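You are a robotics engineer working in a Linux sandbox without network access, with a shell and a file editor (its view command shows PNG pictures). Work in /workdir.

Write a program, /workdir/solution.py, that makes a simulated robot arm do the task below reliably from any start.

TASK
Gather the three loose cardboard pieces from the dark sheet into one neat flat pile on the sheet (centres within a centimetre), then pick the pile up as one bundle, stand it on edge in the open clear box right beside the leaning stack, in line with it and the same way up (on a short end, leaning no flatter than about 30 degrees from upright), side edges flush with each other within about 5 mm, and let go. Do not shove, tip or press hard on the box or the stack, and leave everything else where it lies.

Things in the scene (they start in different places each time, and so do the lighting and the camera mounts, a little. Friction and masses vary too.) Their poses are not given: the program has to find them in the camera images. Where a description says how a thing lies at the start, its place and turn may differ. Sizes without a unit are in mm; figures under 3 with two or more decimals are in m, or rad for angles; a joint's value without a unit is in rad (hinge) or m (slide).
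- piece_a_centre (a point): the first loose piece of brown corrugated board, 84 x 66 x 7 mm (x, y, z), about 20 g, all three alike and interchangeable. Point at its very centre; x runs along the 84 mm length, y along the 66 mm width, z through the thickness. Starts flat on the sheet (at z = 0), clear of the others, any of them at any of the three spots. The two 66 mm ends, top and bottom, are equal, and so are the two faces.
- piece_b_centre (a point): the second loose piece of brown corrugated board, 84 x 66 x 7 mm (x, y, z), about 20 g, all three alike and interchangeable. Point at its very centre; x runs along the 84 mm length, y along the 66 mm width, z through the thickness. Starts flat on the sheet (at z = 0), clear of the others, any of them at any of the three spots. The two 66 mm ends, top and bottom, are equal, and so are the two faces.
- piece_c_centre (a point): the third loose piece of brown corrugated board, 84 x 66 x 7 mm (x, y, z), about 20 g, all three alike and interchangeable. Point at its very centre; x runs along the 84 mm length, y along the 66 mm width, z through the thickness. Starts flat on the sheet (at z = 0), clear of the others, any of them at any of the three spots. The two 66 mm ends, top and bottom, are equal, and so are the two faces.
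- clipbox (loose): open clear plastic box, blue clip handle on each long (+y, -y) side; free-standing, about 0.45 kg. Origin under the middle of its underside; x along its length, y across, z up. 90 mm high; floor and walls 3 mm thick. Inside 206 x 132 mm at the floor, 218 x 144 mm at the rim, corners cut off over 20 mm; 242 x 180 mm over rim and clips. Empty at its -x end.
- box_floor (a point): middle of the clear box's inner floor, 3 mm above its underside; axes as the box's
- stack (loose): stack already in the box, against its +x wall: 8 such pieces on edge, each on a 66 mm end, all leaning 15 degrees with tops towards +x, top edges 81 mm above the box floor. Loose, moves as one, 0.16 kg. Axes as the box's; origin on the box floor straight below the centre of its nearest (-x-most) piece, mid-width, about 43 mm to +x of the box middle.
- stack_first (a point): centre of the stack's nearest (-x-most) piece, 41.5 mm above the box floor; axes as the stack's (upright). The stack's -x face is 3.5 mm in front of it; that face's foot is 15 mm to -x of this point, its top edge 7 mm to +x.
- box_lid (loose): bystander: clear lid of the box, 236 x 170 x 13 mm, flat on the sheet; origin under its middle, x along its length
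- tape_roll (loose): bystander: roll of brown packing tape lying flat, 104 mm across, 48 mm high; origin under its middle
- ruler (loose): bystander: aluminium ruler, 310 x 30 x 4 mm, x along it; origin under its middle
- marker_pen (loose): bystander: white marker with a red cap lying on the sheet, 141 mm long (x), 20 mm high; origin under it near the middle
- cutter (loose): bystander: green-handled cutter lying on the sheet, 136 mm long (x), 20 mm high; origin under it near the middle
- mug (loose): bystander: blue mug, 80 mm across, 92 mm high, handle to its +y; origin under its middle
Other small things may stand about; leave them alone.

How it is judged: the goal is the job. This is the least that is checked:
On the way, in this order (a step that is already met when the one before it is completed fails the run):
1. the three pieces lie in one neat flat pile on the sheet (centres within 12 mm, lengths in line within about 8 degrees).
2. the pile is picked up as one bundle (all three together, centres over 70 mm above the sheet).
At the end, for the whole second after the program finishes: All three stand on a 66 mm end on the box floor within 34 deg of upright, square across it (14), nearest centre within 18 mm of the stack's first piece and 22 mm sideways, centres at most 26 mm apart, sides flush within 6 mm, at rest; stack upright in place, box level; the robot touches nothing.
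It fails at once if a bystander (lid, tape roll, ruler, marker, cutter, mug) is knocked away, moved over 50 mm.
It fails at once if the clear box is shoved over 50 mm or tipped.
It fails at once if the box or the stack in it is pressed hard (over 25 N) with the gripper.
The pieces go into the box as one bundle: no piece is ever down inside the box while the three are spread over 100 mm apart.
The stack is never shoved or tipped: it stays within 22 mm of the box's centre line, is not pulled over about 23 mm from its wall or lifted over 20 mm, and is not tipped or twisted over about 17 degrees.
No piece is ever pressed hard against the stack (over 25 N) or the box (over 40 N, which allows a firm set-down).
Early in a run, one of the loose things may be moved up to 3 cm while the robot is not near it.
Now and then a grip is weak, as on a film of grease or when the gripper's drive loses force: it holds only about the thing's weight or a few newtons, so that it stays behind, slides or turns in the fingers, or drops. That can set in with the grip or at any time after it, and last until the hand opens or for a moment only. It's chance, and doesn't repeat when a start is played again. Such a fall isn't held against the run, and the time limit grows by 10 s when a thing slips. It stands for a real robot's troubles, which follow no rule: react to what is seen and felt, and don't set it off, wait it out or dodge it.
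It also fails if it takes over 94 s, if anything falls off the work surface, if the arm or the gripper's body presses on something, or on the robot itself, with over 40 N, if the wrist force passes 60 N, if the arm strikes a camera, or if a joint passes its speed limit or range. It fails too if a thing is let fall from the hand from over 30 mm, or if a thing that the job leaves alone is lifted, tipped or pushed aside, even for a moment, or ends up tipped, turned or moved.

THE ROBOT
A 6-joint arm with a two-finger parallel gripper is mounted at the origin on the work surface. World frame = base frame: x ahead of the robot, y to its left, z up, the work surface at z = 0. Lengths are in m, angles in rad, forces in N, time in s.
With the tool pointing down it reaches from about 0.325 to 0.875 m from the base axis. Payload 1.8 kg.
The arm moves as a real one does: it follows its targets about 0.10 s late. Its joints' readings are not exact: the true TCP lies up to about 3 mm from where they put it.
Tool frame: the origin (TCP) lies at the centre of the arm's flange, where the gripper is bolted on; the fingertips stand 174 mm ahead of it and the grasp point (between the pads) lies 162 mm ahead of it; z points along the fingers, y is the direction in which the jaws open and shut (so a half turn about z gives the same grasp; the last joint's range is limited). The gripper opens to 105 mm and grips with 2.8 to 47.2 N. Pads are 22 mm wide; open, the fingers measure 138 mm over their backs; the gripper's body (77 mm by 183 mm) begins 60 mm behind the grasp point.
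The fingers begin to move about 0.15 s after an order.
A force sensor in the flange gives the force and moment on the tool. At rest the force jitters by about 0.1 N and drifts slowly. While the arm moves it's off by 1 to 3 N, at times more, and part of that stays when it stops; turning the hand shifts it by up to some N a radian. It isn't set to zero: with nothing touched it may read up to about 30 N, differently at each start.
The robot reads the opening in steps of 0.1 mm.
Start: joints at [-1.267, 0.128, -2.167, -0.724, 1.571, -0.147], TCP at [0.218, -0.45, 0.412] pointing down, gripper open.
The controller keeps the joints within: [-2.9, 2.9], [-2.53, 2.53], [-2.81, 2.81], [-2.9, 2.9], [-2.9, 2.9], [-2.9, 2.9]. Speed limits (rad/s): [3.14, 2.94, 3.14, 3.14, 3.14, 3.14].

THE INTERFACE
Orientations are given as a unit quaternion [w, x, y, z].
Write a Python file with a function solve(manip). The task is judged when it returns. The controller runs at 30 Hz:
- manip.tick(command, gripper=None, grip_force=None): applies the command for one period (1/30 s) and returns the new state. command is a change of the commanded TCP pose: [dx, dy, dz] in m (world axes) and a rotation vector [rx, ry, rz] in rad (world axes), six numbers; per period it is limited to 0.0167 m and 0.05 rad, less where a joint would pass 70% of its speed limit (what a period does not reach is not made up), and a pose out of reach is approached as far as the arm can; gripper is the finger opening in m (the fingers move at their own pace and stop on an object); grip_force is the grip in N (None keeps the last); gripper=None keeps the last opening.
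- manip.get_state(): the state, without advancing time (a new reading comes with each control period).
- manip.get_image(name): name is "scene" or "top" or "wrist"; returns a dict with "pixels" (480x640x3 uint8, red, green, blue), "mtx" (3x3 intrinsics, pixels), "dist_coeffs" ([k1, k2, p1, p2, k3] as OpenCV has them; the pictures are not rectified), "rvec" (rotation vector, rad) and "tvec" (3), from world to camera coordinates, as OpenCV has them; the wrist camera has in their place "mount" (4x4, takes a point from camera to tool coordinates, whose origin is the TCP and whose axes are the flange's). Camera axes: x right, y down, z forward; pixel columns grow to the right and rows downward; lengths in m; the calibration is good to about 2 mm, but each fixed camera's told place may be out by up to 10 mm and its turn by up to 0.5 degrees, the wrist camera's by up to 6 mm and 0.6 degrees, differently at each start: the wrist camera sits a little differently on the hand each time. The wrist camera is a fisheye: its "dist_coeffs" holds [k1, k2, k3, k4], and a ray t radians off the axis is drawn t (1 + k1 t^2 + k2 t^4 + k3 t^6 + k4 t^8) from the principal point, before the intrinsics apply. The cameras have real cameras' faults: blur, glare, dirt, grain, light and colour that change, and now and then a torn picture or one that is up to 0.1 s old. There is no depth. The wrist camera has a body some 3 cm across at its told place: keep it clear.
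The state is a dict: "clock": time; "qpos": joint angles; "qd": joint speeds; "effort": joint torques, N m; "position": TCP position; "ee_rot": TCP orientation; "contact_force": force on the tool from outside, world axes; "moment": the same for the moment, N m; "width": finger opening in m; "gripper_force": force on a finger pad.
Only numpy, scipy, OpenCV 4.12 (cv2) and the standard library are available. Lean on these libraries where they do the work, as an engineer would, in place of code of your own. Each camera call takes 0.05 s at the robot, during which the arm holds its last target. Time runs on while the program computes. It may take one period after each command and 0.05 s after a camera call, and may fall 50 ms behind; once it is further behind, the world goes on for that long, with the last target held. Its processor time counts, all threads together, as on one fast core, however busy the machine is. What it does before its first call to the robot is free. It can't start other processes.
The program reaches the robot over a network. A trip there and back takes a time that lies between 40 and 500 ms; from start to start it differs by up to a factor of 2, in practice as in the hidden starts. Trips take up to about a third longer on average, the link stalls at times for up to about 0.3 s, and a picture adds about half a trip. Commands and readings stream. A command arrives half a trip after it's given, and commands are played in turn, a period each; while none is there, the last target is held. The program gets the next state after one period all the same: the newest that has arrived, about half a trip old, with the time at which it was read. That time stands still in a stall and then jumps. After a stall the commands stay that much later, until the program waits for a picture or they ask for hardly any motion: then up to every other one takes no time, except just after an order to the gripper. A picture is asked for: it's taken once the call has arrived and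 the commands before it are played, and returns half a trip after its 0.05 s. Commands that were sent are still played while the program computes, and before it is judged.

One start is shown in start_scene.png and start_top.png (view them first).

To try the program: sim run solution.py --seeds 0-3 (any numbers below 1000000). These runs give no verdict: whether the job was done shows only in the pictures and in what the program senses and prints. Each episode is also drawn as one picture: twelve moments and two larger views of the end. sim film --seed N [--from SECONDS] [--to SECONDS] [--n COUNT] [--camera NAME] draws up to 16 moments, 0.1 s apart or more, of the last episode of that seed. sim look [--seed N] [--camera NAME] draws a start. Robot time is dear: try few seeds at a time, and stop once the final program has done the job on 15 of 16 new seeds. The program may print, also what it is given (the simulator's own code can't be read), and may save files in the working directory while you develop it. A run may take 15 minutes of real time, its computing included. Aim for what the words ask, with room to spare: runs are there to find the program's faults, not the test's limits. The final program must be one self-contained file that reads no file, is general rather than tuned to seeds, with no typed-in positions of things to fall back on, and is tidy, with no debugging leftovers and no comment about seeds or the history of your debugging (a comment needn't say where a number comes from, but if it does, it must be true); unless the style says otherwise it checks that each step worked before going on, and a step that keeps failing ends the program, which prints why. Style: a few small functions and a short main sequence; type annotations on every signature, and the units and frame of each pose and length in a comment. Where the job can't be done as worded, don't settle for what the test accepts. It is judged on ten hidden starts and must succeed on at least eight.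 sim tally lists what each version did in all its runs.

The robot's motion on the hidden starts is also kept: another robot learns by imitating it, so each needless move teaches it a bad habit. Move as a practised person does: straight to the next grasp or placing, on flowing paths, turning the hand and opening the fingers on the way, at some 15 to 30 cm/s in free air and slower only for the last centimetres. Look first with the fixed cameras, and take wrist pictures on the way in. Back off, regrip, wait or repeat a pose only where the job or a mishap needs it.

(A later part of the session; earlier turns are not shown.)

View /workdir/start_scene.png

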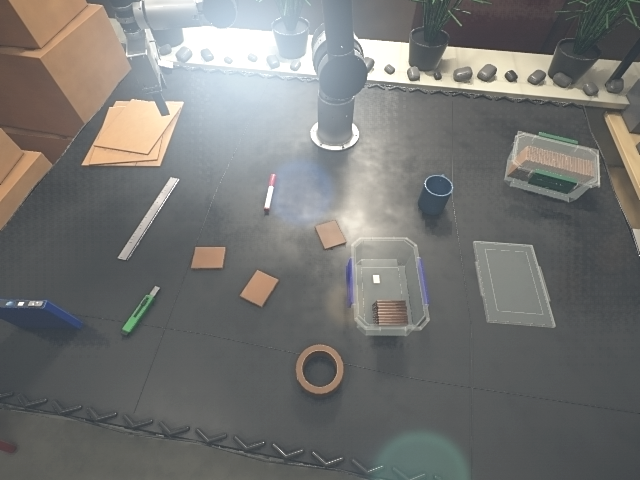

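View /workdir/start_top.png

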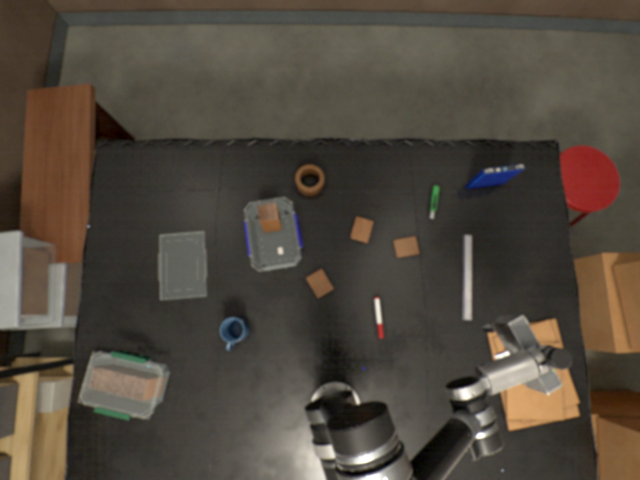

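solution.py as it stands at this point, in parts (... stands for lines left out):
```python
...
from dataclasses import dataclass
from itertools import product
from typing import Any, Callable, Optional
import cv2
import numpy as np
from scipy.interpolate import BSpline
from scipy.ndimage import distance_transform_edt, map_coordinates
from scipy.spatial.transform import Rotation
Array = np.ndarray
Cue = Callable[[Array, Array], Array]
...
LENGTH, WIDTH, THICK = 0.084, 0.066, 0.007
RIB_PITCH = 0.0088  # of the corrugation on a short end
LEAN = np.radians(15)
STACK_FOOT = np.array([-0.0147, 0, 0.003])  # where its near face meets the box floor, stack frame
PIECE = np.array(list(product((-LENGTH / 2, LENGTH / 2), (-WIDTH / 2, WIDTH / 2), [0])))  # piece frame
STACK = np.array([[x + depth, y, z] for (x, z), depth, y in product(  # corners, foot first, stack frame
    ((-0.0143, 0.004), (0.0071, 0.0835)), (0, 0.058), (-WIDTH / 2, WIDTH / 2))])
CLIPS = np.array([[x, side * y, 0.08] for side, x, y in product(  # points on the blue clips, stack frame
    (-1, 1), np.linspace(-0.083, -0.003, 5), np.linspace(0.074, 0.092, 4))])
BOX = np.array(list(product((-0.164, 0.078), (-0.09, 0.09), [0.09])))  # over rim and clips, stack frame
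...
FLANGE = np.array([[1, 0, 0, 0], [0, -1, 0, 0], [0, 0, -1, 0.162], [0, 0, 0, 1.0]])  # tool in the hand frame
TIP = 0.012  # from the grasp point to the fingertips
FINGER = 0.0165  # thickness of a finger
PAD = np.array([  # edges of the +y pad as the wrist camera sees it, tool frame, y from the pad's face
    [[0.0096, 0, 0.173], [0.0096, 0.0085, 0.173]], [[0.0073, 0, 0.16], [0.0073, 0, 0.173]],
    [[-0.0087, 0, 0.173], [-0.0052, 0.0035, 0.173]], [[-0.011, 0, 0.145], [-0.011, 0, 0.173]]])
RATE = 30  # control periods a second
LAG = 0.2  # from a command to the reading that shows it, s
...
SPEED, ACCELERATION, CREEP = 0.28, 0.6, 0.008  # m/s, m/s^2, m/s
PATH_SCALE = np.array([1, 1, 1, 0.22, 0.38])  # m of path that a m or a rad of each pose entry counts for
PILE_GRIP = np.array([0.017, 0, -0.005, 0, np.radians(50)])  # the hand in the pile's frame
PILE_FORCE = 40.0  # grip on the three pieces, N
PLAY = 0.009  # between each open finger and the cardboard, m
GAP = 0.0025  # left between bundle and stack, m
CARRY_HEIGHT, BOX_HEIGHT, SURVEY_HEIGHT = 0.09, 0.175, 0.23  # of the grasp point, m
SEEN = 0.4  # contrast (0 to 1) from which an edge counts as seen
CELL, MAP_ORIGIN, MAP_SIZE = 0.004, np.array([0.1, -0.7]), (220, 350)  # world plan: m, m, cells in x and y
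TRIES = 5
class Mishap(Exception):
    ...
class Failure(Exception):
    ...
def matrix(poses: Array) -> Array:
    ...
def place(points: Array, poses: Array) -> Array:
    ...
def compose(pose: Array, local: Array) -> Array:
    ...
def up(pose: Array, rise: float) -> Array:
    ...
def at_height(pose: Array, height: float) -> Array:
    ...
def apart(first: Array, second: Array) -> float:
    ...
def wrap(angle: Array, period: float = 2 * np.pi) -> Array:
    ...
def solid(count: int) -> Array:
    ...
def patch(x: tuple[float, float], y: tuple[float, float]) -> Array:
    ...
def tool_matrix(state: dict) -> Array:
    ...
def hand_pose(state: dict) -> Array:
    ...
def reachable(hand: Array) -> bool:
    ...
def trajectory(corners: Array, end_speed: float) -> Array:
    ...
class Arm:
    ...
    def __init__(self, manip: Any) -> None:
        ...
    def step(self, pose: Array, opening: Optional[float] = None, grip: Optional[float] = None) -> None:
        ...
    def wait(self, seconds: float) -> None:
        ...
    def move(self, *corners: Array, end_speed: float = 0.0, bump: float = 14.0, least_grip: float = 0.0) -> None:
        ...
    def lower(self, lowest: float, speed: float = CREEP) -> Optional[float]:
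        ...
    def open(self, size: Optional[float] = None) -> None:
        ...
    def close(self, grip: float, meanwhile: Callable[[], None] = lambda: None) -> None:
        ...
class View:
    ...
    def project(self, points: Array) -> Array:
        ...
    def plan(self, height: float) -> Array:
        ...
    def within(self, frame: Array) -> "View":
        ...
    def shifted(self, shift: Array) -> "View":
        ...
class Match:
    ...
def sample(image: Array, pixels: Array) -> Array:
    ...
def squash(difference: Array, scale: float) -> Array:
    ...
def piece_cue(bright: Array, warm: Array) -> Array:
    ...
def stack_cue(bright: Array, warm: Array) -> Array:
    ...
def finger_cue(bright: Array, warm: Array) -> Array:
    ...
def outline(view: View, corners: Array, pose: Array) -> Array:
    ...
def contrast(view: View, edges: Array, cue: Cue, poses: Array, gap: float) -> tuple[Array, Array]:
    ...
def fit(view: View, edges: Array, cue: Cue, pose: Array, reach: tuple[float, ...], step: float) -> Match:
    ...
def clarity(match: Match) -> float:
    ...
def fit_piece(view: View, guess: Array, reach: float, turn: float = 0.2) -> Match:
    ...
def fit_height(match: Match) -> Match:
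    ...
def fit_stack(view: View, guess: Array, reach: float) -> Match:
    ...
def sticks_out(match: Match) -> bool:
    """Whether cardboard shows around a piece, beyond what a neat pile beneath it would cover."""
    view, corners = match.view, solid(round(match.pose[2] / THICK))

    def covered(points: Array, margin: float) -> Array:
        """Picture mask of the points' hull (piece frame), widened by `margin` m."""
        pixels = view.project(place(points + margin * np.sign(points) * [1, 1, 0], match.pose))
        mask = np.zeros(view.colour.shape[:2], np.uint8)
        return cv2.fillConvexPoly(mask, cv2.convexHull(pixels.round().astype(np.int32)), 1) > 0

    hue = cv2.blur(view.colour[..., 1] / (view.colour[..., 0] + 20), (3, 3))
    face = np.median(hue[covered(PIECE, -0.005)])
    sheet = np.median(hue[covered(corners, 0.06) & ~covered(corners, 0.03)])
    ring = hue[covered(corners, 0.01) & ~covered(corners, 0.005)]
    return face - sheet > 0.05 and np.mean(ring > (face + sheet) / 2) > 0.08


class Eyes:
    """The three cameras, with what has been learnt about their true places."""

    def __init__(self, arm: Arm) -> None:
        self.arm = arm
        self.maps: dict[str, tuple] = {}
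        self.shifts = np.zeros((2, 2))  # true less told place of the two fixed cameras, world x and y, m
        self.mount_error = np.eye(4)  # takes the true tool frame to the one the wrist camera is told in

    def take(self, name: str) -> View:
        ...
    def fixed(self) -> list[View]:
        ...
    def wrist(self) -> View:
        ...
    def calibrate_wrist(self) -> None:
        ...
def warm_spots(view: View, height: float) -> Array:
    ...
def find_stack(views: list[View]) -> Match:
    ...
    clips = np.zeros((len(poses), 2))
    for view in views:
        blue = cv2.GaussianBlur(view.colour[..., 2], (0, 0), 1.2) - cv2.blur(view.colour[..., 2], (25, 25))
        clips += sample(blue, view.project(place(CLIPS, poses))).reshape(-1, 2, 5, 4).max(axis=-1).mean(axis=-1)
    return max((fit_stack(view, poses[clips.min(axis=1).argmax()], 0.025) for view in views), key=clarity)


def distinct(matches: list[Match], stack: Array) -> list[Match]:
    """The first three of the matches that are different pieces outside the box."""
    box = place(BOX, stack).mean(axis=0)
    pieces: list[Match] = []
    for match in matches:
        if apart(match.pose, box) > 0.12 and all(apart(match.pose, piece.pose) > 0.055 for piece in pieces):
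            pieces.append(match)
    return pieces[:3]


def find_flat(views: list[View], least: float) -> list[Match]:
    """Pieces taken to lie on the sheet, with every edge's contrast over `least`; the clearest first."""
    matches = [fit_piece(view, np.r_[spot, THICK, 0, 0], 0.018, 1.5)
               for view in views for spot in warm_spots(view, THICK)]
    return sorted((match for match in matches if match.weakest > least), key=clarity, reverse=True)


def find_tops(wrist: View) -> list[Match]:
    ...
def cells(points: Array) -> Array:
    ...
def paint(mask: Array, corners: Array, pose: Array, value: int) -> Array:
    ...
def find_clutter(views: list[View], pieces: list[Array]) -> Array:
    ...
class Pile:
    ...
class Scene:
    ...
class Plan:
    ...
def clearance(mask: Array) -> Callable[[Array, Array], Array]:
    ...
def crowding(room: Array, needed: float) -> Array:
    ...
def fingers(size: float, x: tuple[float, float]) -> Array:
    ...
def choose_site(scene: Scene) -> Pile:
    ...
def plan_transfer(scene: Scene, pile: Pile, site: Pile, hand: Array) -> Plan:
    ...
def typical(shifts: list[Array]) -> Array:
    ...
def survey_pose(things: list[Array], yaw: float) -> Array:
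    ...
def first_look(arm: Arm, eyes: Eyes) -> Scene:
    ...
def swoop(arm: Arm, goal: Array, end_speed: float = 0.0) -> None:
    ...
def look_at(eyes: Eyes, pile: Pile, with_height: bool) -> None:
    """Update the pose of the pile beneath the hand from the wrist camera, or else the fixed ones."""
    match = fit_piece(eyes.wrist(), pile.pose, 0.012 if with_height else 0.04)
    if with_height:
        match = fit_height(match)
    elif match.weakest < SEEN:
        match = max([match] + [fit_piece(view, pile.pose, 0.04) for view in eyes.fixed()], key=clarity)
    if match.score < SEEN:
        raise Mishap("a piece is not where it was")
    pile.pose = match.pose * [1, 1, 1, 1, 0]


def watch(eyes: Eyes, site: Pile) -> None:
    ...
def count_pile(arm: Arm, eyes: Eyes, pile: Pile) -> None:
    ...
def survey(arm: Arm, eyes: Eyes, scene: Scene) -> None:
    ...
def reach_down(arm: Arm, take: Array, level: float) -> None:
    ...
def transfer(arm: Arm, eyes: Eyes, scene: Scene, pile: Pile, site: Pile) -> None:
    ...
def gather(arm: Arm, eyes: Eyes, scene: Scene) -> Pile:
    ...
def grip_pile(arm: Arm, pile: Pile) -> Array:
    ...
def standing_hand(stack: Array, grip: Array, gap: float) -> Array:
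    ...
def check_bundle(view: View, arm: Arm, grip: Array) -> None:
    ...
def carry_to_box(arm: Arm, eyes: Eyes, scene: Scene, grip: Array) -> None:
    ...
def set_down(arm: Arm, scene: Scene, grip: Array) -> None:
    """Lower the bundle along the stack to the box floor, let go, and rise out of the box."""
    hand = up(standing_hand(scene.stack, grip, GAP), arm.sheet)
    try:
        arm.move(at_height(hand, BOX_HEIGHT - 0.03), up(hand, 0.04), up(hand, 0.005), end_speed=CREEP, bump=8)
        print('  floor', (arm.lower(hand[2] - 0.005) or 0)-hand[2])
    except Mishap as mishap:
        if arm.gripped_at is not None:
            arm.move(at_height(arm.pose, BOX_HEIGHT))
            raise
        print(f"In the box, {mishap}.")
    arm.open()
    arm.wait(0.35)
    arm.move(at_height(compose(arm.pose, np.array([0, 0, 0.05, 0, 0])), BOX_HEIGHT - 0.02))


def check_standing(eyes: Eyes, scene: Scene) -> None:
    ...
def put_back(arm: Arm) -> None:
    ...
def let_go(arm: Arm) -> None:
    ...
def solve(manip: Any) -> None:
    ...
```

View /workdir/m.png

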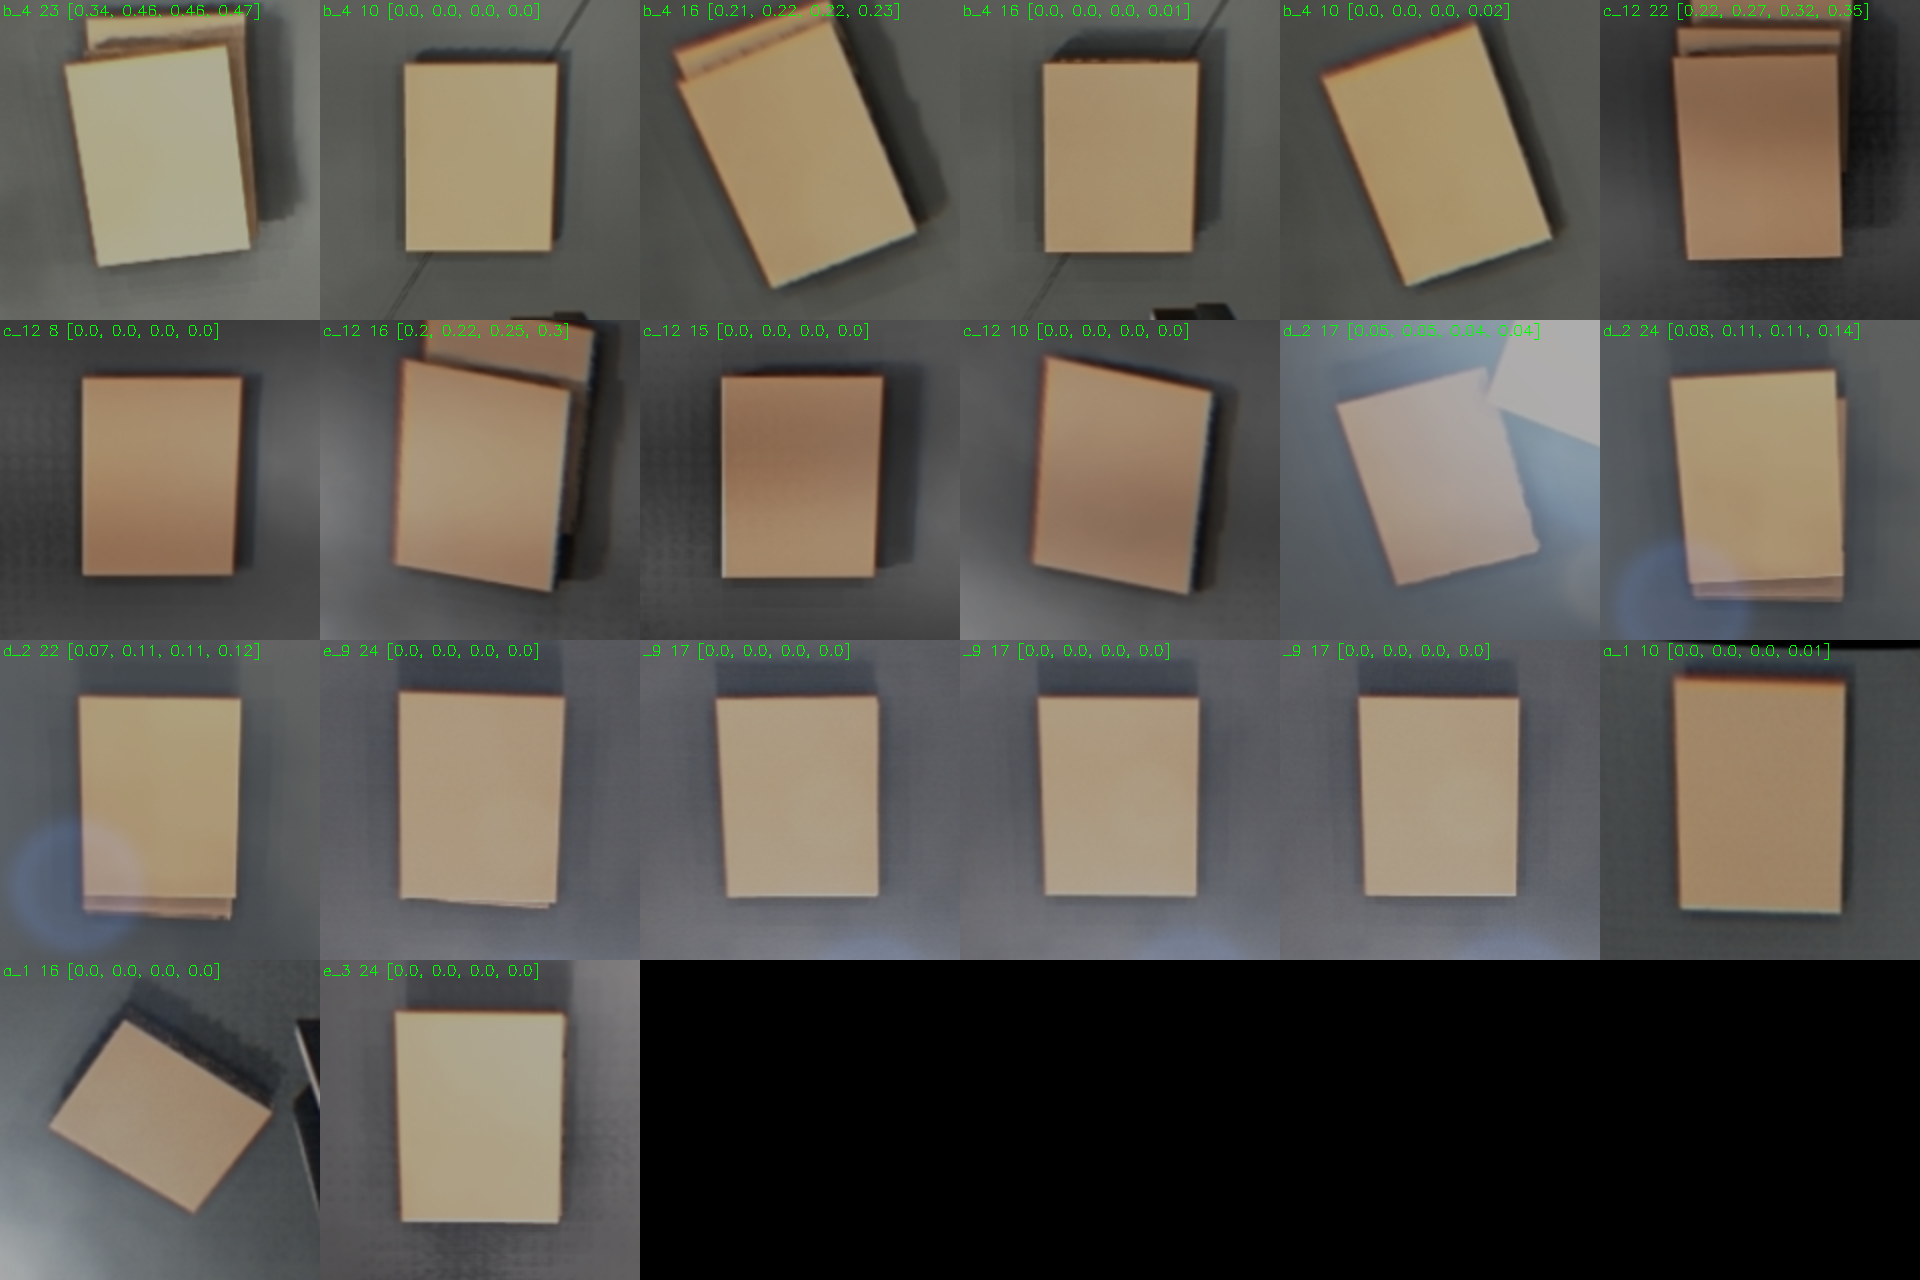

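```bash
cd /workdir; python - <<'E'
import re
s=open('solution.py').read()
def rep(a,b):
    global s
    assert s.count(a)==1,a
    s=s.replace(a,b)
def between(a,b,new):
    global s
    i=s.index(a); j=s.index(b,i) if b else len(s); s=s[:i]+new+s[j:]
rep("print('  floor', (arm.lower(hand[2] - 0.005) or 0)-hand[2])","arm.lower(hand[2] - 0.005)")
s=re.sub(r" *print\('.*\n","",s)
rep('covered(corners, 0.01) & ~covered(corners, 0.005)','covered(corners, 0.0065) & ~covered(corners, 0.0035)')
rep('> 0.08\n\n\nclass Eyes','> 0.07\n\n\nclass Eyes')
rep('''    if with_height:
        match = fit_height(match)
''','''    if with_height:
        match = fit_height(match)
        match.pose[2] = min(match.pose[2] - 0.0015, 3 * THICK)  # a bright face looks larger, and so nearer
''')
between('def distinct(','def find_flat(','''def in_box(match: Match, stack: Array) -> bool:
    """Whether the match lies within the box's outline in its picture."""
    corners = match.view.project(place(np.vstack([BOX, BOX * [1, 1, 0]]), stack))
    return cv2.pointPolygonTest(cv2.convexHull(corners), match.view.project(match.pose[:3]).tolist(), False) > 0


def distinct(matches: list[Match], stack: Array) -> list[Match]:
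    """The first three of the matches that are different pieces outside the box."""
    pieces: list[Match] = []
    for match in matches:
        if not in_box(match, stack) and all(apart(match.pose, piece.pose) > 0.055 for piece in pieces):
            pieces.append(match)
    return pieces[:3]


''')
open('solution.py','w').write(s)
E
cat -n solution.py | sed -n '1,60p;225,900p'; awk 'length>120{print FILENAME": "FNR}' solution.py
```

```text
     1	"""Pile three cardboard pieces, then stand the pile against the leaning stack in the clear box.
     2	
     3	Lengths are in m, angles in rad, forces in N, times in s.  A pose is [x, y, z, yaw, pitch] in the
     4	world (robot base) frame unless stated: a turn about z, then about the turned y axis.
     5	  hand:  origin at the grasp point; at pitch 0 it points down, x is towards the wrist camera,
     6	         and the jaws move along y.
     7	  piece: origin in the middle of the upper face, x along the length.  A pile has its top piece's pose.
     8	  stack: origin on the sheet below the centre of its nearest piece, axes as the box's.
     9	"""
    10	from dataclasses import dataclass
    11	from itertools import product
    12	from typing import Any, Callable, Optional
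    13	
    14	import cv2
    15	import numpy as np
    16	from scipy.interpolate import BSpline
    17	from scipy.ndimage import distance_transform_edt, map_coordinates
    18	from scipy.spatial.transform import Rotation
    19	
    20	Array = np.ndarray
    21	Cue = Callable[[Array, Array], Array]
    22	
    23	# The things (m, rad).
    24	LENGTH, WIDTH, THICK = 0.084, 0.066, 0.007
    25	RIB_PITCH = 0.0088  # of the corrugation on a short end
    26	LEAN = np.radians(15)
    27	STACK_FOOT = np.array([-0.0147, 0, 0.003])  # where its near face meets the box floor, stack frame
    28	PIECE = np.array(list(product((-LENGTH / 2, LENGTH / 2), (-WIDTH / 2, WIDTH / 2), [0])))  # piece frame
    29	STACK = np.array([[x + depth, y, z] for (x, z), depth, y in product(  # corners, foot first, stack frame
    30	    ((-0.0143, 0.004), (0.0071, 0.0835)), (0, 0.058), (-WIDTH / 2, WIDTH / 2))])
    31	CLIPS = np.array([[x, side * y, 0.08] for side, x, y in product(  # points on the blue clips, stack frame
    32	    (-1, 1), np.linspace(-0.083, -0.003, 5), np.linspace(0.074, 0.092, 4))])
    33	BOX = np.array(list(product((-0.164, 0.078), (-0.09, 0.09), [0.09])))  # over rim and clips, stack frame
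    34	
    35	# The robot (m).
    36	FLANGE = np.array([[1, 0, 0, 0], [0, -1, 0, 0], [0, 0, -1, 0.162], [0, 0, 0, 1.0]])  # tool in the hand frame
    37	TIP = 0.012  # from the grasp point to the fingertips
    38	FINGER = 0.0165  # thickness of a finger
    39	PAD = np.array([  # edges of the +y pad as the wrist camera sees it, tool frame, y from the pad's face
    40	    [[0.0096, 0, 0.173], [0.0096, 0.0085, 0.173]], [[0.0073, 0, 0.16], [0.0073, 0, 0.173]],
    41	    [[-0.0087, 0, 0.173], [-0.0052, 0.0035, 0.173]], [[-0.011, 0, 0.145], [-0.011, 0, 0.173]]])
    42	RATE = 30  # control periods a second
    43	LAG = 0.2  # from a command to the reading that shows it, s
    44	
    45	# The method.
    46	SPEED, ACCELERATION, CREEP = 0.28, 0.6, 0.008  # m/s, m/s^2, m/s
    47	PATH_SCALE = np.array([1, 1, 1, 0.22, 0.38])  # m of path that a m or a rad of each pose entry counts for
    48	PILE_GRIP = np.array([0.017, 0, -0.005, 0, np.radians(50)])  # the hand in the pile's frame
    49	PILE_FORCE = 40.0  # grip on the three pieces, N
    50	PLAY = 0.009  # between each open finger and the cardboard, m
    51	GAP = 0.0025  # left between bundle and stack, m
    52	CARRY_HEIGHT, BOX_HEIGHT, SURVEY_HEIGHT = 0.09, 0.175, 0.23  # of the grasp point, m
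    53	SEEN = 0.4  # contrast (0 to 1) from which an edge counts as seen
    54	CELL, MAP_ORIGIN, MAP_SIZE = 0.004, np.array([0.1, -0.7]), (220, 350)  # world plan: m, m, cells in x and y
    55	TRIES = 5
    56	
    57	
    58	class Mishap(Exception):
    59	    """A step did not work, but the job can be taken up again."""
    60	
   225	        raise Mishap("the hand is stuck on its way down")
   226	
   227	    def open(self, size: Optional[float] = None) -> None:
   228	        """Order the fingers open for a thing `size` m across, or for the same size as before."""
   229	        self.size, self.gripped_at = size or self.size, None
   230	        self.step(self.pose, self.size + 2 * PLAY)
   231	
   232	    def close(self, grip: float, meanwhile: Callable[[], None] = lambda: None) -> None:
   233	        """Grip the thing between the fingers with `grip` N; `meanwhile` runs while they move."""
   234	        self.step(self.pose, self.size - 0.016, grip)
   235	        meanwhile()
   236	        widths = []
   237	        for _ in range(RATE):
   238	            self.step(self.pose)
   239	            widths.append(self.state["width"])
   240	            if len(widths) > 2 and widths[-1] < self.size + PLAY and widths[-3] - widths[-1] < 0.0004:
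   241	                break
   242	        if abs(widths[-1] - self.size) > 0.003:
   243	            raise Mishap(f"the fingers closed to {widths[-1]:.3f} m, not {self.size:.3f} m")
   244	        self.gripped_at = hand_pose(self.state)
   245	        self.gripped_at[3] = self.pose[3]
   246	
   247	
   248	# ---------------------------------------------------------------- seeing
   249	
   250	@dataclass
   251	class View:
   252	    """An undistorted picture with its pinhole camera."""
   253	    colour: Array  # channels: brightness, warmth (red less blue), blueness (blue less green)
   254	    lens: Array  # 3x3 intrinsics, pixels
   255	    to_camera: Array  # 4x4, from the frame in which things are sought (m) to the camera's
   256	
   257	    def project(self, points: Array) -> Array:
   258	        """Pixels of points (m)."""
   259	        rays = (points @ self.to_camera[:3, :3].T + self.to_camera[:3, 3]) @ self.lens.T
   260	        return (rays[..., :2] / np.maximum(rays[..., 2:], 1e-3)).astype(np.float32)
   261	
   262	    def plan(self, height: float) -> Array:
   263	        """The picture laid on the world plan at `height` m: rows along y, columns along x."""
   264	        cells = np.array([[CELL, 0, MAP_ORIGIN[0]], [0, CELL, MAP_ORIGIN[1]], [0, 0, height], [0, 0, 1]])
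   265	        return cv2.warpPerspective(cv2.GaussianBlur(self.colour, (0, 0), 1), self.lens @ self.to_camera[:3] @ cells,
   266	                                   MAP_SIZE, flags=cv2.INTER_LINEAR | cv2.WARP_INVERSE_MAP)
   267	
   268	    def within(self, frame: Array) -> "View":
   269	        """The same picture for things given in another frame (4x4, from that frame to the present one)."""
   270	        return View(self.colour, self.lens, self.to_camera @ frame)
   271	
   272	    def shifted(self, shift: Array) -> "View":
   273	        """The same picture from a camera moved by `shift` (x, y in m)."""
   274	        return self.within(matrix(np.r_[-shift, 0, 0, 0]))
   275	
   276	
   277	@dataclass
   278	class Match:
   279	    """A model laid on a picture."""
   280	    view: View
   281	    pose: Array
   282	    score: float  # mean contrast along the edges, up to 1
   283	    weakest: float  # contrast of the faintest edge
   284	
   285	
   286	def sample(image: Array, pixels: Array) -> Array:
   287	    """Values of the image at pixels of shape (rows, columns, 2)."""
   288	    return cv2.remap(image, pixels, None, cv2.INTER_LINEAR, borderMode=cv2.BORDER_REPLICATE)
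   289	
   290	
   291	def squash(difference: Array, scale: float) -> Array:
   292	    """A difference of grey levels brought into -1 to 1, so that faint edges count too."""
   293	    return difference / (np.abs(difference) + scale)
   294	
   295	
   296	def piece_cue(bright: Array, warm: Array) -> Array:
   297	    """A piece's face is brighter or warmer than what lies around it."""
   298	    return squash(np.maximum(bright, 0.2 * bright) + np.maximum(warm, 0), 30)
   299	
   300	
   301	def stack_cue(bright: Array, warm: Array) -> Array:
   302	    """The stack is warmer than the box, and may be brighter or darker."""
   303	    return squash(warm + 0.3 * np.abs(bright), 20)
   304	
   305	
   306	def finger_cue(bright: Array, warm: Array) -> Array:
   307	    """The pads are darker than the sheet unless they shine."""
   308	    return squash(np.abs(bright) - 0.3 * bright, 15)
   309	
   310	
   311	def outline(view: View, corners: Array, pose: Array) -> Array:
   312	    """The edges (n, 2, 3) that bound a convex thing in the picture, in its own frame (m)."""
   313	    hull = cv2.convexHull(view.project(place(corners, pose)), returnPoints=False).ravel()
   314	    return np.stack([corners[hull], corners[np.roll(hull, -1)]], axis=1)
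   315	
   316	
   317	def contrast(view: View, edges: Array, cue: Cue, poses: Array, gap: float) -> tuple[Array, Array]:
   318	    """Per pose and edge: the cue for `gap` pixels inside less as far outside, and the length in pixels."""
   319	    ends = view.project(place(edges, poses)).reshape(len(poses), -1, 2, 1, 2)
   320	    along = ends[:, :, 1] - ends[:, :, 0]
   321	    lengths = np.linalg.norm(along, axis=-1, keepdims=True) + 1e-6
   322	    inward = along[..., ::-1] * np.float32([-gap, gap]) / lengths
   323	    x, y, wide, high = cv2.boundingRect(ends.reshape(-1, 2).clip(0, np.float32(view.colour.shape[1::-1]) - 1))
   324	    rim = int(3 * gap) + 2
   325	    left, top = max(x - rim, 0), max(y - rim, 0)
   326	    part = cv2.GaussianBlur(view.colour[top:y + high + rim, left:x + wide + rim, :2], (0, 0), 0.6 * gap)
   327	    points = ends[:, :, 0] + along * np.linspace(0.08, 0.92, 8, dtype=np.float32)[:, None] - np.float32([left, top])
   328	    inside, outside = (sample(part, (points + side * inward).reshape(len(poses), -1, 2)) for side in (1, -1))
   329	    cues = cue(inside[..., 0] - outside[..., 0], inside[..., 1] - outside[..., 1])
   330	    return cues.reshape(points.shape[:3]).mean(axis=-1), lengths[..., 0, 0]
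   331	
   332	
   333	def fit(view: View, edges: Array, cue: Cue, pose: Array, reach: tuple[float, ...], step: float) -> Match:
   334	    """Search coarse to fine, from steps of `step` m, within `reach` of each entry of the pose."""
   335	    depth = (view.to_camera @ np.r_[place(edges, pose).mean(axis=0), 1])[2]
   336	    pixels = step * view.lens[0, 0] / max(depth, 0.1)
   337	    steps = step * np.array([1, 1, 2.5, 25, 25])
   338	    counts = np.ceil(np.array(reach) / steps).astype(int)
   339	    while True:
   340	        poses = pose + steps * np.stack(np.meshgrid(*(np.arange(-n, n + 1) for n in counts)), -1).reshape(-1, 5)
   341	        sides, lengths = contrast(view, edges, cue, poses, max(1.2, 0.9 * pixels))
   342	        scores = np.average(sides, axis=1, weights=np.sqrt(lengths))
   343	        best = scores.argmax()
   344	        pose = poses[best]
   345	        if pixels < 0.4:
   346	            return Match(view, pose, float(scores[best]), float(sides[best].min()))
   347	        pixels, steps, counts = pixels / 2, steps / 2, 2 * np.sign(counts)
   348	
   349	
   350	def clarity(match: Match) -> float:
   351	    """How well a match's edges show, all of them counting."""
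   352	    return match.score + match.weakest
   353	
   354	
   355	def fit_piece(view: View, guess: Array, reach: float, turn: float = 0.2) -> Match:
   356	    """The piece within `reach` m and `turn` rad of the guessed pose."""
   357	    return fit(view, outline(view, PIECE, guess), piece_cue, guess, (reach, reach, 0, turn, 0),
   358	               0.006 if turn > 1 else 0.004)
   359	
   360	
   361	def fit_height(match: Match) -> Match:
   362	    """A piece's match with its height and pitch set free."""
   363	    edges = outline(match.view, PIECE, match.pose)
   364	    return fit(match.view, edges, piece_cue, match.pose, (0.003, 0.003, 0.011, 0.03, 0.2), 0.0015)
   365	
   366	
   367	def fit_stack(view: View, guess: Array, reach: float) -> Match:
   368	    """The stack within `reach` m of the guessed pose."""
   369	    rough = fit(view, outline(view, STACK, guess), stack_cue, guess, (reach, reach, 0, 0.2, 0), 0.004).pose
   370	    return fit(view, outline(view, STACK, rough), stack_cue, rough, (0.002, 0.002, 0, 0.05, 0), 0.001)
   371	
   372	
   373	def sticks_out(match: Match) -> bool:
   374	    """Whether cardboard shows around a piece, beyond what a neat pile beneath it would cover."""
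   375	    view, corners = match.view, solid(round(match.pose[2] / THICK))
   376	
   377	    def covered(points: Array, margin: float) -> Array:
   378	        """Picture mask of the points' hull (piece frame), widened by `margin` m."""
   379	        pixels = view.project(place(points + margin * np.sign(points) * [1, 1, 0], match.pose))
   380	        mask = np.zeros(view.colour.shape[:2], np.uint8)
   381	        return cv2.fillConvexPoly(mask, cv2.convexHull(pixels.round().astype(np.int32)), 1) > 0
   382	
   383	    hue = cv2.blur(view.colour[..., 1] / (view.colour[..., 0] + 20), (3, 3))
   384	    face = np.median(hue[covered(PIECE, -0.005)])
   385	    sheet = np.median(hue[covered(corners, 0.06) & ~covered(corners, 0.03)])
   386	    ring = hue[covered(corners, 0.0065) & ~covered(corners, 0.0035)]
   387	    return face - sheet > 0.05 and np.mean(ring > (face + sheet) / 2) > 0.07
   388	
   389	
   390	class Eyes:
   391	    """The three cameras, with what has been learnt about their true places."""
   392	
   393	    def __init__(self, arm: Arm) -> None:
   394	        self.arm = arm
   395	        self.maps: dict[str, tuple] = {}
   396	        self.shifts = np.zeros((2, 2))  # true less told place of the two fixed cameras, world x and y, m
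   397	        self.mount_error = np.eye(4)  # takes the true tool frame to the one the wrist camera is told in
   398	
   399	    def take(self, name: str) -> View:
   400	        """A picture, in the world frame for a fixed camera and in the told tool frame for the wrist's."""
   401	        image = self.arm.manip.get_image(name)
   402	        self.arm.state = self.arm.manip.get_state()
   403	        lens = np.array(image["mtx"], float) + [[0, 0, 80], [0, 0, 40], [0, 0, 0]]
   404	        if name not in self.maps:
   405	            self.maps[name] = (cv2.fisheye if name == "wrist" else cv2).initUndistortRectifyMap(
   406	                np.array(image["mtx"], float), np.array(image["dist_coeffs"], float), np.eye(3), lens,
   407	                (800, 560), cv2.CV_16SC2)
   408	        pixels = cv2.remap(image["pixels"], *self.maps[name], cv2.INTER_LINEAR, borderMode=cv2.BORDER_REPLICATE)
   409	        colour = cv2.transform(pixels.astype(np.float32), np.array([[0.35, 0.5, 0.15], [1, 0, -1], [0, -1, 1]]))
   410	        if name == "wrist":
   411	            return View(colour, lens, np.linalg.inv(image["mount"]))
   412	        to_camera = np.eye(4)
   413	        to_camera[:3, :3], to_camera[:3, 3] = Rotation.from_rotvec(image["rvec"]).as_matrix(), image["tvec"]
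   414	        return View(colour, lens, to_camera)
   415	
   416	    def fixed(self) -> list[View]:
   417	        """Pictures from both fixed cameras, world frame."""
   418	        return [self.take(name).shifted(shift) for name, shift in zip(("scene", "top"), self.shifts)]
   419	
   420	    def wrist(self) -> View:
   421	        """A wrist picture once the arm has come to rest, world frame."""
   422	        self.arm.wait(0.2)
< truncated lines 259-460 >
...ist()
   625	    for _ in range(TRIES):
   626	        views = eyes.fixed()
   627	        stack = find_stack(views)
   628	        guesses = [match.pose for match in distinct(find_flat(views, SEEN / 2), stack.pose)]
   629	        if stack.score > SEEN and len(guesses) == 3:
   630	            break
   631	    else:
   632	        raise Failure("the fixed cameras do not show the stack and three pieces")
   633	    arm.move(survey_pose(guesses, (arm.pose[3] + stack.pose[3]) / 2))
   634	    wrist = eyes.wrist()
   635	    close = [fit_piece(wrist, guess, 0.04) for guess in guesses]
   636	    for camera, view in enumerate(views):
   637	        pairs = zip(close, (fit_piece(view, guess, 0.025) for guess in guesses))
   638	        shifts = [near.pose[:2] - far.pose[:2] for near, far in pairs if near.weakest > SEEN and far.score > SEEN]
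   639	        eyes.shifts[camera] = typical(shifts) if shifts else 0
   640	    views = [view.shifted(shift) for view, shift in zip(views, eyes.shifts)]
   641	    before = [max((fit_piece(view, guess, 0.02) for view in views), key=clarity).pose for guess in guesses]
   642	    stack = max((fit_stack(view, stack.pose, 0.02) for view in views), key=clarity)
   643	    piles = [Pile(near.pose if near.weakest > SEEN else far) for near, far in zip(close, before)]
   644	    return Scene(stack.pose, piles, paint(find_clutter(views, before), BOX, stack.pose, 1))
   645	
   646	
   647	def swoop(arm: Arm, goal: Array, end_speed: float = 0.0) -> None:
   648	    """Go to a hand pose in an arc: up out of the things, across, and straight down."""
   649	    ends = [pose for pose in (arm.pose, goal) if pose[2] < CARRY_HEIGHT - 0.02]
   650	    arm.move(*(at_height(pose, CARRY_HEIGHT) for pose in ends), goal, end_speed=end_speed)
   651	
   652	
   653	def look_at(eyes: Eyes, pile: Pile, with_height: bool) -> None:
   654	    """Update the pose of the pile beneath the hand from the wrist camera, or else the fixed ones."""
   655	    match = fit_piece(eyes.wrist(), pile.pose, 0.012 if with_height else 0.04)
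   656	    if with_height:
   657	        match = fit_height(match)
   658	        match.pose[2] = min(match.pose[2] - 0.0015, 3 * THICK)  # a bright face looks larger, and so nearer
   659	    elif match.weakest < SEEN:
   660	        match = max([match] + [fit_piece(view, pile.pose, 0.04) for view in eyes.fixed()], key=clarity)
   661	    if match.score < SEEN:
   662	        raise Mishap("a piece is not where it was")
   663	    pile.pose = match.pose * [1, 1, 1, 1, 0]
   664	
   665	
   666	def watch(eyes: Eyes, site: Pile) -> None:
   667	    """Follow the bottom piece with the fixed cameras, in case it has been moved."""
   668	    if site.count == 1:
   669	        matches = [fit_piece(view, site.pose, 0.035) for view in eyes.fixed()]
   670	        seen = [match.pose for match in matches if match.weakest > 0.5]
   671	        if seen and min(apart(pose, site.pose) for pose in seen) > 0.003:
   672	            site.pose = np.mean(seen, axis=0)
   673	
   674	
   675	def count_pile(arm: Arm, eyes: Eyes, pile: Pile) -> None:
   676	    """Tell how many pieces a pile has from its height in a close wrist picture."""
   677	    yaw = arm.pose[3] + wrap(pile.pose[3] - arm.pose[3], np.pi)
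   678	    swoop(arm, np.r_[pile.pose[:2], CARRY_HEIGHT, yaw if reachable(np.r_[pile.pose[:3], yaw, 0]) else arm.pose[3], 0])
   679	    pile.pose = at_height(pile.pose, 2 * THICK)
   680	    look_at(eyes, pile, with_height=True)
   681	    pile.count = int(np.clip(round(pile.pose[2] / THICK), 1, 3))
   682	    pile.pose = at_height(pile.pose, pile.count * THICK)
   683	
   684	
   685	def survey(arm: Arm, eyes: Eyes, scene: Scene) -> None:
   686	    """Rise and work out afresh how the pieces lie, after a mishap or after taking one off a heap."""
   687	    arm.move(up(arm.pose, 0.06), survey_pose([pile.pose for pile in scene.piles] + [arm.pose], arm.pose[3]))
   688	    wrist, known, new = eyes.wrist(), [], []
   689	    for match in distinct(find_tops(wrist) + find_flat(eyes.fixed(), 0.55), scene.stack):
   690	        same = [old for old in scene.piles if apart(old.pose, match.pose) < 0.008 and old.count < 3 and not old.on_heap]
   691	        pile = Pile(match.pose * [1, 1, 1, 1, 0], on_heap=match.view is wrist and sticks_out(match))
   692	        if not pile.on_heap:
   693	            pile.count = same[0].count if same else 1
   694	            pile.pose = fit_piece(match.view, at_height(pile.pose, pile.count * THICK), 0.008).pose
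   695	        (known if same and not pile.on_heap else new).append(pile)
   696	    piles = new + known
   697	    if not any(pile.on_heap for pile in piles):
   698	        for pile in piles:
   699	            if sum(other.count for other in piles) != 3:
   700	                count_pile(arm, eyes, pile)
   701	        if sum(pile.count for pile in piles) != 3:
   702	            raise Mishap("not all three pieces are to be found on the sheet")
   703	    scene.piles = piles
   704	
   705	
   706	def reach_down(arm: Arm, take: Array, level: float) -> None:
   707	    """Bring the fingertips down around a piece whose underside is `level` m above the sheet."""
   708	    goal = arm.sheet + level + TIP + 0.001
   709	    swoop(arm, at_height(take, goal + 0.003), CREEP)
   710	    touch = arm.lower(goal) if arm.sheet_felt else arm.lower(goal - 0.007, CREEP / 2)
   711	    if touch is not None and touch > goal + 0.004:
   712	        raise Mishap("a finger came down on something")
   713	    if not arm.sheet_felt:
   714	        if touch is None:
   715	            raise Mishap("the fingertips did not find the sheet")
   716	        arm.sheet, arm.sheet_felt = touch - TIP, True
   717	
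   718	
   719	def transfer(arm: Arm, eyes: Eyes, scene: Scene, pile: Pile, site: Pile) -> None:
   720	    """Lay a pile on the site, and check that it lies in line there; the open hand stays around it."""
   721	    plan = plan_transfer(scene, pile, site, arm.pose)
   722	    if arm.pose[2] > CARRY_HEIGHT:
   723	        arm.open(plan.size)
   724	    swoop(arm, at_height(plan.take, CARRY_HEIGHT))
   725	    look_at(eyes, pile, with_height=pile.on_heap)
   726	    plan = plan_transfer(scene, pile, site, arm.pose)
   727	    if plan.cost > 29:
   728	        raise Failure("a piece lies where the fingers cannot get at it")
   729	    level = max(pile.pose[2] - THICK, 0) if pile.on_heap else 0
   730	    arm.open(plan.size)
   731	    reach_down(arm, plan.take, level)
   732	    arm.close(25, lambda: watch(eyes, site))
   733	    drop = THICK if pile.on_heap else 0.0015  # a piece off a heap may hang aslant
   734	    swoop(arm, np.r_[site.pose[:2], arm.gripped_at[2] - level + site.count * THICK + drop, plan.put_yaw, 0], 0.02)
   735	    arm.wait(0.1)
   736	    arm.open()
   737	    scene.piles = [other for other in scene.piles if other is not site and (other is not pile or pile.on_heap)] + [site]
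   738	    site.count += pile.count
   739	    site.pose = aim = at_height(site.pose, site.count * THICK)
   740	    match = fit_piece(eyes.wrist(), aim, 0.012)
   741	    if match.score > SEEN:
   742	        site.pose = match.pose
   743	    if site.count > pile.count and (apart(site.pose, aim) > 0.006 or abs(site.pose[3] - aim[3]) > 0.08):
   744	        raise Mishap("a piece came to lie out of line")
   745	
   746	
   747	def gather(arm: Arm, eyes: Eyes, scene: Scene) -> Pile:
   748	    """Bring all pieces together in one pile that the tilted hand can take."""
   749	    for _ in range(TRIES + 1):
   750	        site = choose_site(scene)
   751	        if site.count == 3:
   752	            return site
   753	        loose = [pile for pile in scene.piles if pile is not site]
   754	        heaped = [pile for pile in loose if pile.on_heap]
   755	        pile = heaped[0] if heaped else min(loose, key=lambda pile: plan_transfer(scene, pile, site, arm.pose).cost)
   756	        transfer(arm, eyes, scene, pile, site)
   757	        if heaped and site.count < 3:
   758	            survey(arm, eyes, scene)
   759	    raise Failure("the pieces do not come together in one pile")
   760	
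   761	
   762	def grip_pile(arm: Arm, pile: Pile) -> Array:
   763	    """Grip the pile with the hand tilted over its top end; returns the hand's pose in the pile's frame."""
   764	    hand = up(compose(pile.pose, PILE_GRIP), arm.sheet)
   765	    if arm.pose[2] > CARRY_HEIGHT - 0.02 or abs(arm.pose[3] - hand[3]) > 0.1:
   766	        swoop(arm, at_height(pile.pose, CARRY_HEIGHT))
   767	        arm.open(WIDTH)
   768	        corner = up(hand, 0.05)
   769	    else:  # the open fingers are already on either side of it
   770	        corner = up(hand, 0.014)
   771	    arm.move(corner, up(hand, 0.002), end_speed=CREEP)
   772	    touch = arm.lower(hand[2])
   773	    if touch is not None and touch > hand[2] + 0.003:
   774	        raise Mishap("a finger came down on something")
   775	    arm.close(PILE_FORCE)
   776	    return np.r_[np.linalg.solve(matrix(pile.pose), np.r_[arm.gripped_at[:3], 1])[0], PILE_GRIP[1:]]
   777	
   778	
   779	def standing_hand(stack: Array, grip: Array, gap: float) -> Array:
   780	    """The hand's pose when the pile (`grip`: the hand in its frame) leans like the stack, `gap` m from it."""
   781	    foot = compose(stack, np.r_[STACK_FOOT - [gap, 0, 0], 0, LEAN - np.pi / 2])
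   782	    return compose(foot, grip + [LENGTH / 2, 0, 3 * THICK, 0, 0])
   783	
   784	
   785	def check_bundle(view: View, arm: Arm, grip: Array) -> None:
   786	    """Check that all three pieces still sit in the hand as gripped (`grip`: the hand in the pile's frame)."""
   787	    view = view.within(matrix(up(hand_pose(arm.state), -arm.sheet)) @ np.linalg.inv(matrix(grip)))
   788	    across = np.linspace(-0.025, 0.025, 100)
   789	    end_face = np.array([[[LENGTH / 2, y, -layer * THICK - depth] for y in across]
   790	                         for layer, depth in product(range(3), np.linspace(0.0015, 0.0055, 12))])
   791	    layers = sample(view.colour, view.project(end_face))[..., 0].reshape(3, 12, -1).mean(axis=1)
   792	    ribs = np.abs((layers - cv2.blur(layers, (9, 1))) @ np.exp(2j * np.pi * across / RIB_PITCH)) / len(across)
   793	    if ribs.min() < max(0.3 * ribs.max(), 0.15):
   794	        raise Mishap("the bundle has lost a piece or slid in the fingers")
   795	    edges = outline(view, solid(3), np.zeros(5))
   796	    foot = edges[np.all(edges[..., [0, 2]] == (-LENGTH / 2, 0), axis=(1, 2))]
   797	    there, anywhere = (fit(view, foot, stack_cue, np.zeros(5), (0, 0, reach, 0, 0), 0.001) for reach in (0.002, 0.03))
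   798	    if anywhere.score > SEEN and there.score < 0.25 * anywhere.score:
   799	        raise Mishap("the bundle has turned in the fingers")
   800	
   801	
   802	def carry_to_box(arm: Arm, eyes: Eyes, scene: Scene, grip: Array) -> None:
   803	    """Lift the bundle, turning it upright on the way, to where the wrist camera sees it and the stack."""
   804	    over = at_height(standing_hand(scene.stack, grip, 0.06), BOX_HEIGHT)
   805	    high = at_height(arm.pose + (over - arm.pose) * [0.15, 0.15, 0, 0.5, 0.65], BOX_HEIGHT)
   806	    arm.move(up(arm.pose, 0.05), high, over, least_grip=PILE_FORCE / 4)
   807	    view = eyes.wrist()
   808	    check_bundle(view, arm, grip)
   809	    match = fit_stack(view, scene.stack, 0.036)
   810	    if match.score > 0.75 * SEEN:
   811	        scene.stack = match.pose
   812	
   813	
   814	def set_down(arm: Arm, scene: Scene, grip: Array) -> None:
   815	    """Lower the bundle along the stack to the box floor, let go, and rise out of the box."""
   816	    hand = up(standing_hand(scene.stack, grip, GAP), arm.sheet)
   817	    try:
   818	        arm.move(at_height(hand, BOX_HEIGHT - 0.03), up(hand, 0.04), up(hand, 0.005), end_speed=CREEP, bump=8)
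   819	        arm.lower(hand[2] - 0.005)
   820	    except Mishap as mishap:
   821	        if arm.gripped_at is not None:
   822	            arm.move(at_height(arm.pose, BOX_HEIGHT))
   823	            raise
   824	        print(f"In the box, {mishap}.")
   825	    arm.open()
   826	    arm.wait(0.35)
   827	    arm.move(at_height(compose(arm.pose, np.array([0, 0, 0.05, 0, 0])), BOX_HEIGHT - 0.02))
   828	
   829	
   830	def check_standing(eyes: Eyes, scene: Scene) -> None:
   831	    """Check that the stack's near face has come forward by the thickness of the bundle."""
   832	    expected = 3 * THICK / np.cos(LEAN) + GAP
   833	    view = eyes.wrist().within(matrix(scene.stack))
   834	    guess = np.array([-expected, 0, 0, 0, 0])
   835	    edges = outline(view, STACK[[0, 1, 4, 5]], guess)
   836	    match = fit(view, edges[edges[..., 2].min(axis=1) < 0.01], stack_cue, guess, (0.05, 0.012, 0, 0, 0), 0.002)
   837	    if match.score < SEEN / 2 or not -0.012 < match.pose[0] + expected < 0.008 or abs(match.pose[1]) > 0.008:
   838	        raise Failure("the three pieces are not seen standing against the stack")
   839	
   840	
   841	def put_back(arm: Arm) -> None:
   842	    """Lay what is held back where it was gripped, drawing it in from the front in case it hangs down."""
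   843	    home = up(arm.gripped_at, 0.003)
   844	    rise = np.clip(arm.pose[2] - home[2], 0.005, 0.075)
   845	    ahead = home + rise * np.array([-0.7 * np.cos(home[3]), -0.7 * np.sin(home[3]), 1, 0, 0])
   846	    high = max(arm.pose[2], ahead[2])
   847	    arm.move(*([at_height(ahead, high)] if apart(arm.pose, home) > 0.05 else []), ahead, home,
   848	             end_speed=0.02, bump=22)
   849	    arm.wait(0.1)
   850	
   851	
   852	def let_go(arm: Arm) -> None:
   853	    """Free the hand after a mishap."""
   854	    if arm.gripped_at is not None:
   855	        try:
   856	            put_back(arm)
   857	        except Mishap as mishap:
   858	            print(f"While putting it back, {mishap}.")
   859	    arm.open()
   860	    arm.wait(0.3)
   861	
   862	
   863	def solve(manip: Any) -> None:
   864	    """Do the job, taking it up again after a mishap; prints why if it has to give up."""
   865	    cv2.setNumThreads(1)
   866	    arm = Arm(manip)
   867	    eyes = Eyes(arm)
   868	    try:
   869	        scene = first_look(arm, eyes)
   870	        for attempt in range(TRIES):
   871	            try:
   872	                if attempt:
   873	                    survey(arm, eyes, scene)
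   874	                grip = grip_pile(arm, gather(arm, eyes, scene))
   875	                carry_to_box(arm, eyes, scene, grip)
   876	                set_down(arm, scene, grip)
   877	                check_standing(eyes, scene)
   878	                print("Done: the bundle stands against the stack.")
   879	                return
   880	            except Mishap as mishap:
   881	                print(f"Try {attempt + 1}: {mishap}.")
   882	                let_go(arm)
   883	        raise Failure(f"{TRIES} tries went wrong")
   884	    except (Failure, Mishap) as failure:
   885	        print(f"Stopped: {failure}.")
```

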